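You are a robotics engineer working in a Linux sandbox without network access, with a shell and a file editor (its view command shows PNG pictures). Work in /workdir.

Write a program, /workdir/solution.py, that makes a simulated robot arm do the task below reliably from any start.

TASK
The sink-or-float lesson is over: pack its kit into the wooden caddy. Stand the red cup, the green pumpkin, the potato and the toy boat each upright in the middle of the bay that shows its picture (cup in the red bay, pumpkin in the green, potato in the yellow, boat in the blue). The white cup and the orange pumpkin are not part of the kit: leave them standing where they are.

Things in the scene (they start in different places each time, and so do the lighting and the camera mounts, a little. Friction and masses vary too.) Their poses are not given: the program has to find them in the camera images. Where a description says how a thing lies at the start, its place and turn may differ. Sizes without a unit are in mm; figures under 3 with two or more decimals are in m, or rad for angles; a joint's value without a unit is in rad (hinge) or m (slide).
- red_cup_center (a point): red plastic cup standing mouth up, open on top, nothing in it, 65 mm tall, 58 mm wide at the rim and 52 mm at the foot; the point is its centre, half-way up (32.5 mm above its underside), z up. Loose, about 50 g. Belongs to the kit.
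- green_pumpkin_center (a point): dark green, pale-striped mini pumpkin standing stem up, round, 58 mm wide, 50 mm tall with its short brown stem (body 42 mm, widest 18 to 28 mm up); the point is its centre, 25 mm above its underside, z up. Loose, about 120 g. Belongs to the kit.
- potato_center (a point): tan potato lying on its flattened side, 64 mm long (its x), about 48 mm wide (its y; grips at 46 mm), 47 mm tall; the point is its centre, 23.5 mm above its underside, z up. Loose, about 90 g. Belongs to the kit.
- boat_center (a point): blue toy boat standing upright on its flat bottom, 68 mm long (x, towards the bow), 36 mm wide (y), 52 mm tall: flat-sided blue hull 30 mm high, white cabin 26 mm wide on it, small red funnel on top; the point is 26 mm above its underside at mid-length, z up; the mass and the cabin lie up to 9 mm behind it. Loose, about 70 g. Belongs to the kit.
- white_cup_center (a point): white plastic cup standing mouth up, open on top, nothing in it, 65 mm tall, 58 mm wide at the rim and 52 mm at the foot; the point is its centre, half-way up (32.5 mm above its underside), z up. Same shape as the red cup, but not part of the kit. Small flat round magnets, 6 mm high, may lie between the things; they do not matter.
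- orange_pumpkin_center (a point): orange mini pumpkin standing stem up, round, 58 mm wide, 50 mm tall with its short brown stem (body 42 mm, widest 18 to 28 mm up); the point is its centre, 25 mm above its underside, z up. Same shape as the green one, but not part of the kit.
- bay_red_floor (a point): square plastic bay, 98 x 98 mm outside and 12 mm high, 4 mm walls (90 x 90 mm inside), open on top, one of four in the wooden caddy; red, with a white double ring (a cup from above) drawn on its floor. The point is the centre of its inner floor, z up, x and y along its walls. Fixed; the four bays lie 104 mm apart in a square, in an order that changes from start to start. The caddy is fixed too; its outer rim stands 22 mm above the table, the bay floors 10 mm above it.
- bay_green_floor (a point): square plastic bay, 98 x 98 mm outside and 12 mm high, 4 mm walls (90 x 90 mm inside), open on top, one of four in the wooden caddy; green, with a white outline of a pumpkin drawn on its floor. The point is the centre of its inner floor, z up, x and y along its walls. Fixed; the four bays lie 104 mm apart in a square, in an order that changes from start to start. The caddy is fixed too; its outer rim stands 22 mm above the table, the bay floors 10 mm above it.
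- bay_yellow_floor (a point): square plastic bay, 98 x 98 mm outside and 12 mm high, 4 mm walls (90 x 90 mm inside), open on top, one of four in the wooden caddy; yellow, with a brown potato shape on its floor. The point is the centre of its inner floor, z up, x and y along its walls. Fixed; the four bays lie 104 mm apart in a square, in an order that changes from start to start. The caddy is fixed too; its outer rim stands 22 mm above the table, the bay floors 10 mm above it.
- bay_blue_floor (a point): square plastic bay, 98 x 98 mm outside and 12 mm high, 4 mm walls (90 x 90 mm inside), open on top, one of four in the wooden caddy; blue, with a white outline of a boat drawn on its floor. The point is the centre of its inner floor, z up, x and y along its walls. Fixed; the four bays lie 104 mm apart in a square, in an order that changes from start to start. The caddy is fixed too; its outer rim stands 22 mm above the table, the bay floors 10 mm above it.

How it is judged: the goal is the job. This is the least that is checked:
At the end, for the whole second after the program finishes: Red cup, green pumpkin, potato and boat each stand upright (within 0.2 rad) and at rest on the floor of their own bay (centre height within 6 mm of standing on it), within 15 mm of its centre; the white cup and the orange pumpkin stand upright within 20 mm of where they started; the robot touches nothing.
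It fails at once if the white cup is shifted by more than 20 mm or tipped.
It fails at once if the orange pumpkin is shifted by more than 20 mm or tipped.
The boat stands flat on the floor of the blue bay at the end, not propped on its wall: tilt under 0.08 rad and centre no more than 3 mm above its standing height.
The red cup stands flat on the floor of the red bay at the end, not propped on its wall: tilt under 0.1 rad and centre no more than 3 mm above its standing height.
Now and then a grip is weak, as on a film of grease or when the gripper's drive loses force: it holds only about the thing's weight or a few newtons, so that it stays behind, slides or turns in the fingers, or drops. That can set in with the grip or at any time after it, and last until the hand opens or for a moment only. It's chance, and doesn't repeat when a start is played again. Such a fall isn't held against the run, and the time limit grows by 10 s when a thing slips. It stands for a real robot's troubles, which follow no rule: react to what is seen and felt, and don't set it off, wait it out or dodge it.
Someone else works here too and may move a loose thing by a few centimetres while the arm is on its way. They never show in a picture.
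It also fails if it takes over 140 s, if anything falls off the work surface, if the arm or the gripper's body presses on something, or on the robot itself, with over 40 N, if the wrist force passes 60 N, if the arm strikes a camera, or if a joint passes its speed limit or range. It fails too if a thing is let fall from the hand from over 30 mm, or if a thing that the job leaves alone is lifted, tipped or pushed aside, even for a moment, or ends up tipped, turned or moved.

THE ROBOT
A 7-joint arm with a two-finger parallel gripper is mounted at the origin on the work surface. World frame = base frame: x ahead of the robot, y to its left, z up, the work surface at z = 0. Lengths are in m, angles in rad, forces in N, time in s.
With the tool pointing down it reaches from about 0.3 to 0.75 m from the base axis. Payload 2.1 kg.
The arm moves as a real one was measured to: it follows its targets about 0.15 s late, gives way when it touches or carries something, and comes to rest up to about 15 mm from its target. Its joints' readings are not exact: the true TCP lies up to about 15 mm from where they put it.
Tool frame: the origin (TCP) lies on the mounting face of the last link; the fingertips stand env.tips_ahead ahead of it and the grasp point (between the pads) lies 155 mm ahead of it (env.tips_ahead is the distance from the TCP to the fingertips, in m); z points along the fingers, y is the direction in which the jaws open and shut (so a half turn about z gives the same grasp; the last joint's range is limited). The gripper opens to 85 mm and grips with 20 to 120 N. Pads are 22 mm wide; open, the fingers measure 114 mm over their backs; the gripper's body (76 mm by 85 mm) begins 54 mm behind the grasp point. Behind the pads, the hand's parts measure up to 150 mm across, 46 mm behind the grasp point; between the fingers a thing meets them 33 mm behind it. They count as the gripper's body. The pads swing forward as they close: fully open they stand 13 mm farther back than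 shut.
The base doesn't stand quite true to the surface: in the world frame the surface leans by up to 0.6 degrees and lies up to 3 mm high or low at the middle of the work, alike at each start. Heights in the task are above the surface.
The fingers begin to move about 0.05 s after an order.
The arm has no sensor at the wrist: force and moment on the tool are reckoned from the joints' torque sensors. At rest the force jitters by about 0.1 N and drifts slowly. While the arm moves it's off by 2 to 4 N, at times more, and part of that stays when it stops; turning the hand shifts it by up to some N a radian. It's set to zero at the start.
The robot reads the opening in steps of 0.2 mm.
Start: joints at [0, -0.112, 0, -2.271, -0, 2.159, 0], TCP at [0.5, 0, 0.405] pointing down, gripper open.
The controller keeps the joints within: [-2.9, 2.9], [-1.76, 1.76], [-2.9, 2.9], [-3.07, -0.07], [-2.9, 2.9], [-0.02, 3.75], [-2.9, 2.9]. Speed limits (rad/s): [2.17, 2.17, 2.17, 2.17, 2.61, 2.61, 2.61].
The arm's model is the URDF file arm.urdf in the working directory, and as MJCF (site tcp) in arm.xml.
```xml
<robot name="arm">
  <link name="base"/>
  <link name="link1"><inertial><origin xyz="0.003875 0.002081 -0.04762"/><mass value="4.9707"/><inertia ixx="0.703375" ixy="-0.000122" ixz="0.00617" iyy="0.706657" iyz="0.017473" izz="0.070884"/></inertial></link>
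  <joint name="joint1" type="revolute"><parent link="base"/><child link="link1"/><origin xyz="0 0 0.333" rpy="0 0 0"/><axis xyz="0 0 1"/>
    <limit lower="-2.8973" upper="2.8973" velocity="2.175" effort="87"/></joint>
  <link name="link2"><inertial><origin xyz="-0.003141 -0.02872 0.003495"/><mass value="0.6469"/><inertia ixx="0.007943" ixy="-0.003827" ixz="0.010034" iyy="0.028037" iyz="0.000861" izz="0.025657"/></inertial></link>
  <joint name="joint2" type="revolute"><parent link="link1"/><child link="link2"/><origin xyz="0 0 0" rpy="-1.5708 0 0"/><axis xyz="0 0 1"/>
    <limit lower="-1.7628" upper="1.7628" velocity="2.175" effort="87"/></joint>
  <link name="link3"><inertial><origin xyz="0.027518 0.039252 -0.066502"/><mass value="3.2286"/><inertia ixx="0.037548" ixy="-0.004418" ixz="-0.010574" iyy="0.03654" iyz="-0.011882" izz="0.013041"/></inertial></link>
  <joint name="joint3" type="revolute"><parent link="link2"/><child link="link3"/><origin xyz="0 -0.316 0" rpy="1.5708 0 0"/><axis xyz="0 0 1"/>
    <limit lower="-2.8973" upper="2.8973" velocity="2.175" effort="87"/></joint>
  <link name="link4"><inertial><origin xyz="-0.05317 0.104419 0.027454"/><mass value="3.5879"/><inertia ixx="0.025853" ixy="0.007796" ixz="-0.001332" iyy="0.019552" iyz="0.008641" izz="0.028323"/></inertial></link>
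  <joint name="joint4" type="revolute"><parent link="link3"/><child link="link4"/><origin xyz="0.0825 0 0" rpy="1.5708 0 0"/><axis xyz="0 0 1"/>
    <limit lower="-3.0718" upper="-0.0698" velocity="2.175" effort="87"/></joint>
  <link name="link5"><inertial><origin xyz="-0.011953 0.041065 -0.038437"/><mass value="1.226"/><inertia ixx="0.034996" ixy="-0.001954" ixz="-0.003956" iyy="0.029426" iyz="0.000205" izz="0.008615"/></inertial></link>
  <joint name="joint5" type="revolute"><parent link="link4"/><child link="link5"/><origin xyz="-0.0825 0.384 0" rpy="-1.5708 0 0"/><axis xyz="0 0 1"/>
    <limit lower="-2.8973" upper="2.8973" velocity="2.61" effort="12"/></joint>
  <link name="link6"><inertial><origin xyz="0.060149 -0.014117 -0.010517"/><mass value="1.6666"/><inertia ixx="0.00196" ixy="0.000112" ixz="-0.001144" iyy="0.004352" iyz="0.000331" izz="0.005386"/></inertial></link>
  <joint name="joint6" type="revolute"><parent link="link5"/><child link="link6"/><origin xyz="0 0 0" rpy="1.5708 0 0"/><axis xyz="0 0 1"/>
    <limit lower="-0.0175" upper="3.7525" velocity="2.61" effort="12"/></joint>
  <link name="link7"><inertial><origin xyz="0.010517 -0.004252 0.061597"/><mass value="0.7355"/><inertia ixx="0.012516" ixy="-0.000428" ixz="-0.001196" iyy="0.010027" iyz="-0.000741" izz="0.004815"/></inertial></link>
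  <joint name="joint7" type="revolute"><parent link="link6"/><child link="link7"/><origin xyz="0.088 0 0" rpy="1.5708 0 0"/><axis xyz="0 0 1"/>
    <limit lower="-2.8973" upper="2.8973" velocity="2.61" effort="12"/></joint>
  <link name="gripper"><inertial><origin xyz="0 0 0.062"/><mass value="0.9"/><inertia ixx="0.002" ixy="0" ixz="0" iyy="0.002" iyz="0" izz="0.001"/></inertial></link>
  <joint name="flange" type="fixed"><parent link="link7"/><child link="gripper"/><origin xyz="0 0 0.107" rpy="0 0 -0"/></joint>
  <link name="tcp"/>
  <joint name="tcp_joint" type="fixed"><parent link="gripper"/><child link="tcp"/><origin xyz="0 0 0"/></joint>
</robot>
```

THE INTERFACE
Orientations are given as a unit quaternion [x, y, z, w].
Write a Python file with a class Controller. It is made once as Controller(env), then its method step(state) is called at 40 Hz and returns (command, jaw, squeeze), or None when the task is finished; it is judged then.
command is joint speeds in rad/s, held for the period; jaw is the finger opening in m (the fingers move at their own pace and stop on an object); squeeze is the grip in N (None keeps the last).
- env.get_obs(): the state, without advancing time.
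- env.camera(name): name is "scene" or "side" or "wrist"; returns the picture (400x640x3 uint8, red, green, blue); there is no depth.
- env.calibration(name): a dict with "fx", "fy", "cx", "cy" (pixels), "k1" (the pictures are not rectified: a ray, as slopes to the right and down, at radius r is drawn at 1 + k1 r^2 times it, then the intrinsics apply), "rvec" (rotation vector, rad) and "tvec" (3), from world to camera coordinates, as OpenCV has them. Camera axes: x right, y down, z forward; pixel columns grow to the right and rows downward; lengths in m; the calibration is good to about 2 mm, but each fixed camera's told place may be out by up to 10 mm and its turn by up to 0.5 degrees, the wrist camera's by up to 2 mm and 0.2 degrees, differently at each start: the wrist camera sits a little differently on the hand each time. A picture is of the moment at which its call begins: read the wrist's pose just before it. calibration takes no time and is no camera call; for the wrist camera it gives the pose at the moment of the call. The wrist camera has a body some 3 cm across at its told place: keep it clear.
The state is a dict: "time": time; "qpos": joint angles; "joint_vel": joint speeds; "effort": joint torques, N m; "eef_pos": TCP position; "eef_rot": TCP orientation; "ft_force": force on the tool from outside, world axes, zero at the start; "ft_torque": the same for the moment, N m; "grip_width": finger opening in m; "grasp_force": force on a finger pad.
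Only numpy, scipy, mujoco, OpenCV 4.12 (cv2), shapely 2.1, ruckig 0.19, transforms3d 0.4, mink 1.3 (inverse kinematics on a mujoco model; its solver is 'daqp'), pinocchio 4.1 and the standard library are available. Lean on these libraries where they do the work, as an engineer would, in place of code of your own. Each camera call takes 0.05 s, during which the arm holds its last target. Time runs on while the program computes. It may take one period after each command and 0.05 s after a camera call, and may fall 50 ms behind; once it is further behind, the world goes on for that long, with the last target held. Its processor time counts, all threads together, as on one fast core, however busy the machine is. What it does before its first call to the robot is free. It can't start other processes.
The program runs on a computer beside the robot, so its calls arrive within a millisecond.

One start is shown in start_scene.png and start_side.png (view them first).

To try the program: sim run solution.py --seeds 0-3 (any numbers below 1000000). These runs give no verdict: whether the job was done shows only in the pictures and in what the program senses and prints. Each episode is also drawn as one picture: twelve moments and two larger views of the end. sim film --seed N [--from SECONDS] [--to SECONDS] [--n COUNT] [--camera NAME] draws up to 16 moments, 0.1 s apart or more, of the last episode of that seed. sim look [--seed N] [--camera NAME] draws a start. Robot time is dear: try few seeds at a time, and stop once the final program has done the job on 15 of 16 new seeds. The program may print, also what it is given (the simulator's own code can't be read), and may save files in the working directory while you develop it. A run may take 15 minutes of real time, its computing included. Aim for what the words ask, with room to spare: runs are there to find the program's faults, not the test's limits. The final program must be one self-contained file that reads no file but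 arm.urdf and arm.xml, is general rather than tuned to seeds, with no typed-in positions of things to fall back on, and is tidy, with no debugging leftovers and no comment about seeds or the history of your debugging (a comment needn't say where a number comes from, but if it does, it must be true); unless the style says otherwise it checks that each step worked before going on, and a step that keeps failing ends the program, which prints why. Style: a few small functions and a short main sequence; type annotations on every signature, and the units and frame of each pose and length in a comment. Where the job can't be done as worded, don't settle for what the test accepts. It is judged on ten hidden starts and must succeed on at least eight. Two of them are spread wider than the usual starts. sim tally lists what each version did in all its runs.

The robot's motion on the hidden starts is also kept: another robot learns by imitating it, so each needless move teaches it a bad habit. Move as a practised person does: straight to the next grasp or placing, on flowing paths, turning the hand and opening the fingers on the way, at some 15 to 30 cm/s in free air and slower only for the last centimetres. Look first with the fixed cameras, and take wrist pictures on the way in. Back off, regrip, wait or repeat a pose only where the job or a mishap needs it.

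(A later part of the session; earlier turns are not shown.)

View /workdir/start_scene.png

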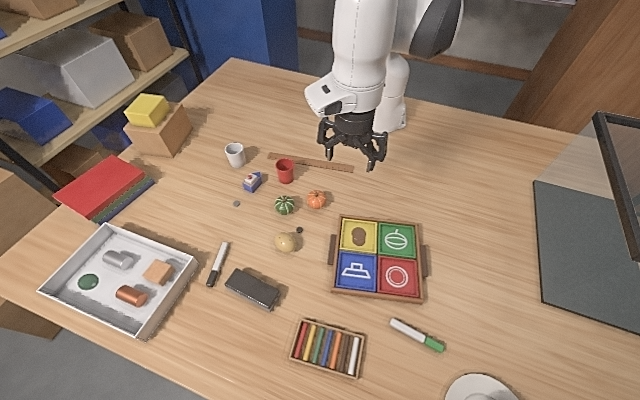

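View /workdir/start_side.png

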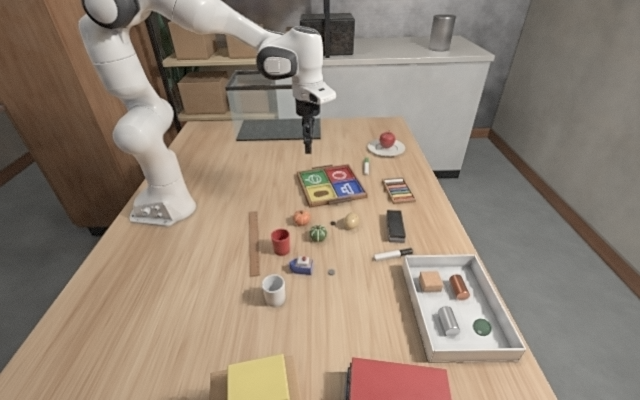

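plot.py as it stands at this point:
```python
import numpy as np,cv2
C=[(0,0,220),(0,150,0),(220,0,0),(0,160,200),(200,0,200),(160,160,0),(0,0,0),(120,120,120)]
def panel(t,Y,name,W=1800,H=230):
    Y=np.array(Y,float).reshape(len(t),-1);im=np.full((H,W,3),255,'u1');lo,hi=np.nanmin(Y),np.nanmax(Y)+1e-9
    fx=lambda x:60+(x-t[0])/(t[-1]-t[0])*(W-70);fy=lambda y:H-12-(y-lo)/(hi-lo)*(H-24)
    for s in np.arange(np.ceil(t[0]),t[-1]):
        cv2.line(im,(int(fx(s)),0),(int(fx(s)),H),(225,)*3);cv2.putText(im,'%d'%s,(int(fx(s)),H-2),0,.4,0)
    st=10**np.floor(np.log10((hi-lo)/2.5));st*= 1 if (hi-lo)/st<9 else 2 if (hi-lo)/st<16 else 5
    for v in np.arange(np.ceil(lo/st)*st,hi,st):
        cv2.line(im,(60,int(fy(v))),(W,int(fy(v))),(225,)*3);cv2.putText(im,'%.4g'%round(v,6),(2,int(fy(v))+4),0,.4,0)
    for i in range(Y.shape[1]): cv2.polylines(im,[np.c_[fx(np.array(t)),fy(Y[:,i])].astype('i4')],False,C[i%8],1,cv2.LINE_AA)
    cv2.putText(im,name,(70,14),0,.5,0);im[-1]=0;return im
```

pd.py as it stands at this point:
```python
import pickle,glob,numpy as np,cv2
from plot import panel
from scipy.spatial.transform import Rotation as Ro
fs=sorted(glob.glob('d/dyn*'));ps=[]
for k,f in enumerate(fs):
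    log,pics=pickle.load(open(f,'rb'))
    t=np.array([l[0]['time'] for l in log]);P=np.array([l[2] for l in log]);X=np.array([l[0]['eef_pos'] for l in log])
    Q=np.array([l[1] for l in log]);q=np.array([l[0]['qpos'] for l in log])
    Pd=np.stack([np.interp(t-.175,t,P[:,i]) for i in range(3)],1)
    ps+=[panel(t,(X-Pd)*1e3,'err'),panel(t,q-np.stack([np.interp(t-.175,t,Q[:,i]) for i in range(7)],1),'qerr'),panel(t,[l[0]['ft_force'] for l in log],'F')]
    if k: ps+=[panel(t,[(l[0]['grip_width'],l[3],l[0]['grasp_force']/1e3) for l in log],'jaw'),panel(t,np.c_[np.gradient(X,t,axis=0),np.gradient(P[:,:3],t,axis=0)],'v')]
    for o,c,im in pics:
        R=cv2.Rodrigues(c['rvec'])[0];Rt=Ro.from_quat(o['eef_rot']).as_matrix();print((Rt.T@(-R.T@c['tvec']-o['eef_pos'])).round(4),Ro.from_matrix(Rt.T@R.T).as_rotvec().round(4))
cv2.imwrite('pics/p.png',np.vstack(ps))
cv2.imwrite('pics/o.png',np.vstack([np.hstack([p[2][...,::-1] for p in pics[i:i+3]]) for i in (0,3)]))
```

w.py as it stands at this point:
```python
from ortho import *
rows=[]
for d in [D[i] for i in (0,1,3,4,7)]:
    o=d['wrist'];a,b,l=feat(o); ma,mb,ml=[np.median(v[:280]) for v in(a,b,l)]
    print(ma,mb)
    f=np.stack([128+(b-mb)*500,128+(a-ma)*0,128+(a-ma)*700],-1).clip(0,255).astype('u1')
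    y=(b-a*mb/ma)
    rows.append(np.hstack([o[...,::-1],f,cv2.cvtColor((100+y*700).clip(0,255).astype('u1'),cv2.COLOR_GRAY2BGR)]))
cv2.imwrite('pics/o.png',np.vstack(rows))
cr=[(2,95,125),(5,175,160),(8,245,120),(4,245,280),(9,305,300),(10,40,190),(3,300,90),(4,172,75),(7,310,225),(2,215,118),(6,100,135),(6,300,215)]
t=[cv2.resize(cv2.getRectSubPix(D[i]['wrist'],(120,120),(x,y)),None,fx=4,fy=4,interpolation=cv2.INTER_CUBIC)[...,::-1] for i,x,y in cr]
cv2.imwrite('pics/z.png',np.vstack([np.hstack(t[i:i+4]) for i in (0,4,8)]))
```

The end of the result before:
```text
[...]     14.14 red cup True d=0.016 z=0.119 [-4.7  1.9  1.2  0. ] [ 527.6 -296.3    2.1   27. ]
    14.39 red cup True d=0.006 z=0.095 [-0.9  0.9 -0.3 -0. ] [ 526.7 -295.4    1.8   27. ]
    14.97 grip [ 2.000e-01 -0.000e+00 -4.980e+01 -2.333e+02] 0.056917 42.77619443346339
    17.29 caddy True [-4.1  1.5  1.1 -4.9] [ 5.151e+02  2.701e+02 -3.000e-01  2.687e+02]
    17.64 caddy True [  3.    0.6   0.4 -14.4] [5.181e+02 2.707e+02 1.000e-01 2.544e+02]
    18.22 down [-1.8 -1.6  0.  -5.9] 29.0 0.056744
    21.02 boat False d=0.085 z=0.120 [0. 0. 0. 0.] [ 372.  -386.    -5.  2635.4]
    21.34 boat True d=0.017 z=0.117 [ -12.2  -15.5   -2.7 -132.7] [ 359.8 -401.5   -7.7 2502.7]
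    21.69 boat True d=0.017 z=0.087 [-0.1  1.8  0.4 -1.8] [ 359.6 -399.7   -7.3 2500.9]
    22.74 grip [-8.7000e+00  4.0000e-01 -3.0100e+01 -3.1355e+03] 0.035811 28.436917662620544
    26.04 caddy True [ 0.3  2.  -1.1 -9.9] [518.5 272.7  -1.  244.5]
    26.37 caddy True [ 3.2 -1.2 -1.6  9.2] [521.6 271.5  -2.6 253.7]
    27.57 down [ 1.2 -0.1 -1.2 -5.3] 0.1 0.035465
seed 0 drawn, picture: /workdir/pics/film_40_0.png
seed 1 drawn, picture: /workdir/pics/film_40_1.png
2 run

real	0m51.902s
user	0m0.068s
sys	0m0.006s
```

View /workdir/pics/film_40_0.png

```bash
cd /workdir; cat > an.py <<'E'
import pickle,sys,numpy as np,cv2
from plot import panel
from scipy.spatial.transform import Rotation as Ro
def load(s):
    f=open(f'd/run_{s}.pkl','rb');L=[]
    try:
        while 1:L.append(pickle.load(f))
    except Exception: pass
    return [l for l in L if l[0]=='st'],[l for l in L if l[0]=='pic']
if __name__=='__main__':
    S,P=load(sys.argv[1]);t0,t1=map(float,sys.argv[2:4]) if len(sys.argv)>2 else (0,999)
    S=[s for s in S if t0<=s[1]['time']<=t1];P=[p for p in P if t0<=p[2]['time']<=t1]
    t=np.array([s[1]['time'] for s in S]);R=Ro.from_quat([s[1]['eef_rot'] for s in S]).as_matrix()
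    X=np.array([s[1]['eef_pos'] for s in S])+.155*R[:,:,2];Pl=np.array([s[2] for s in S]);V=np.gradient(X,t,axis=0)
    Pd=np.stack([np.interp(t-.16,t,Pl[:,i]) for i in range(3)],1)
    cv2.imwrite('pics/p.png',np.vstack([panel(t,np.c_[X[:,2],Pl[:,2]],'z'),panel(t,np.c_[np.hypot(*V[:,:2].T),V[:,2],np.gradient(Pl[:,3],t)/5],'vxy vz w/5'),panel(t,(X-Pd)*1e3,'err'),panel(t,[s[1]['ft_force'] for s in S],'F'),panel(t,[(s[1]['grip_width']*1e3,s[1]['grasp_force']) for s in S],'w,f'),panel(t,[s[4]*1e3 if s[4]<.2 else 0 for s in S],'cpu',H=120)]))
    ims=[cv2.putText(cv2.resize(p[4][...,::-1],(480,300),interpolation=cv2.INTER_AREA),'%.2f'%p[2]['time'],(5,20),0,.6,(0,0,0),2) for p in P][:28]
    ims+=[ims[0]*0]*(-len(ims)%4)
    cv2.imwrite('pics/o.png',np.vstack([np.hstack(ims[i:i+4]) for i in range(0,len(ims),4)]))
E
python an.py 0
```

View /workdir/pics/p.png

View /workdir/pics/o.png

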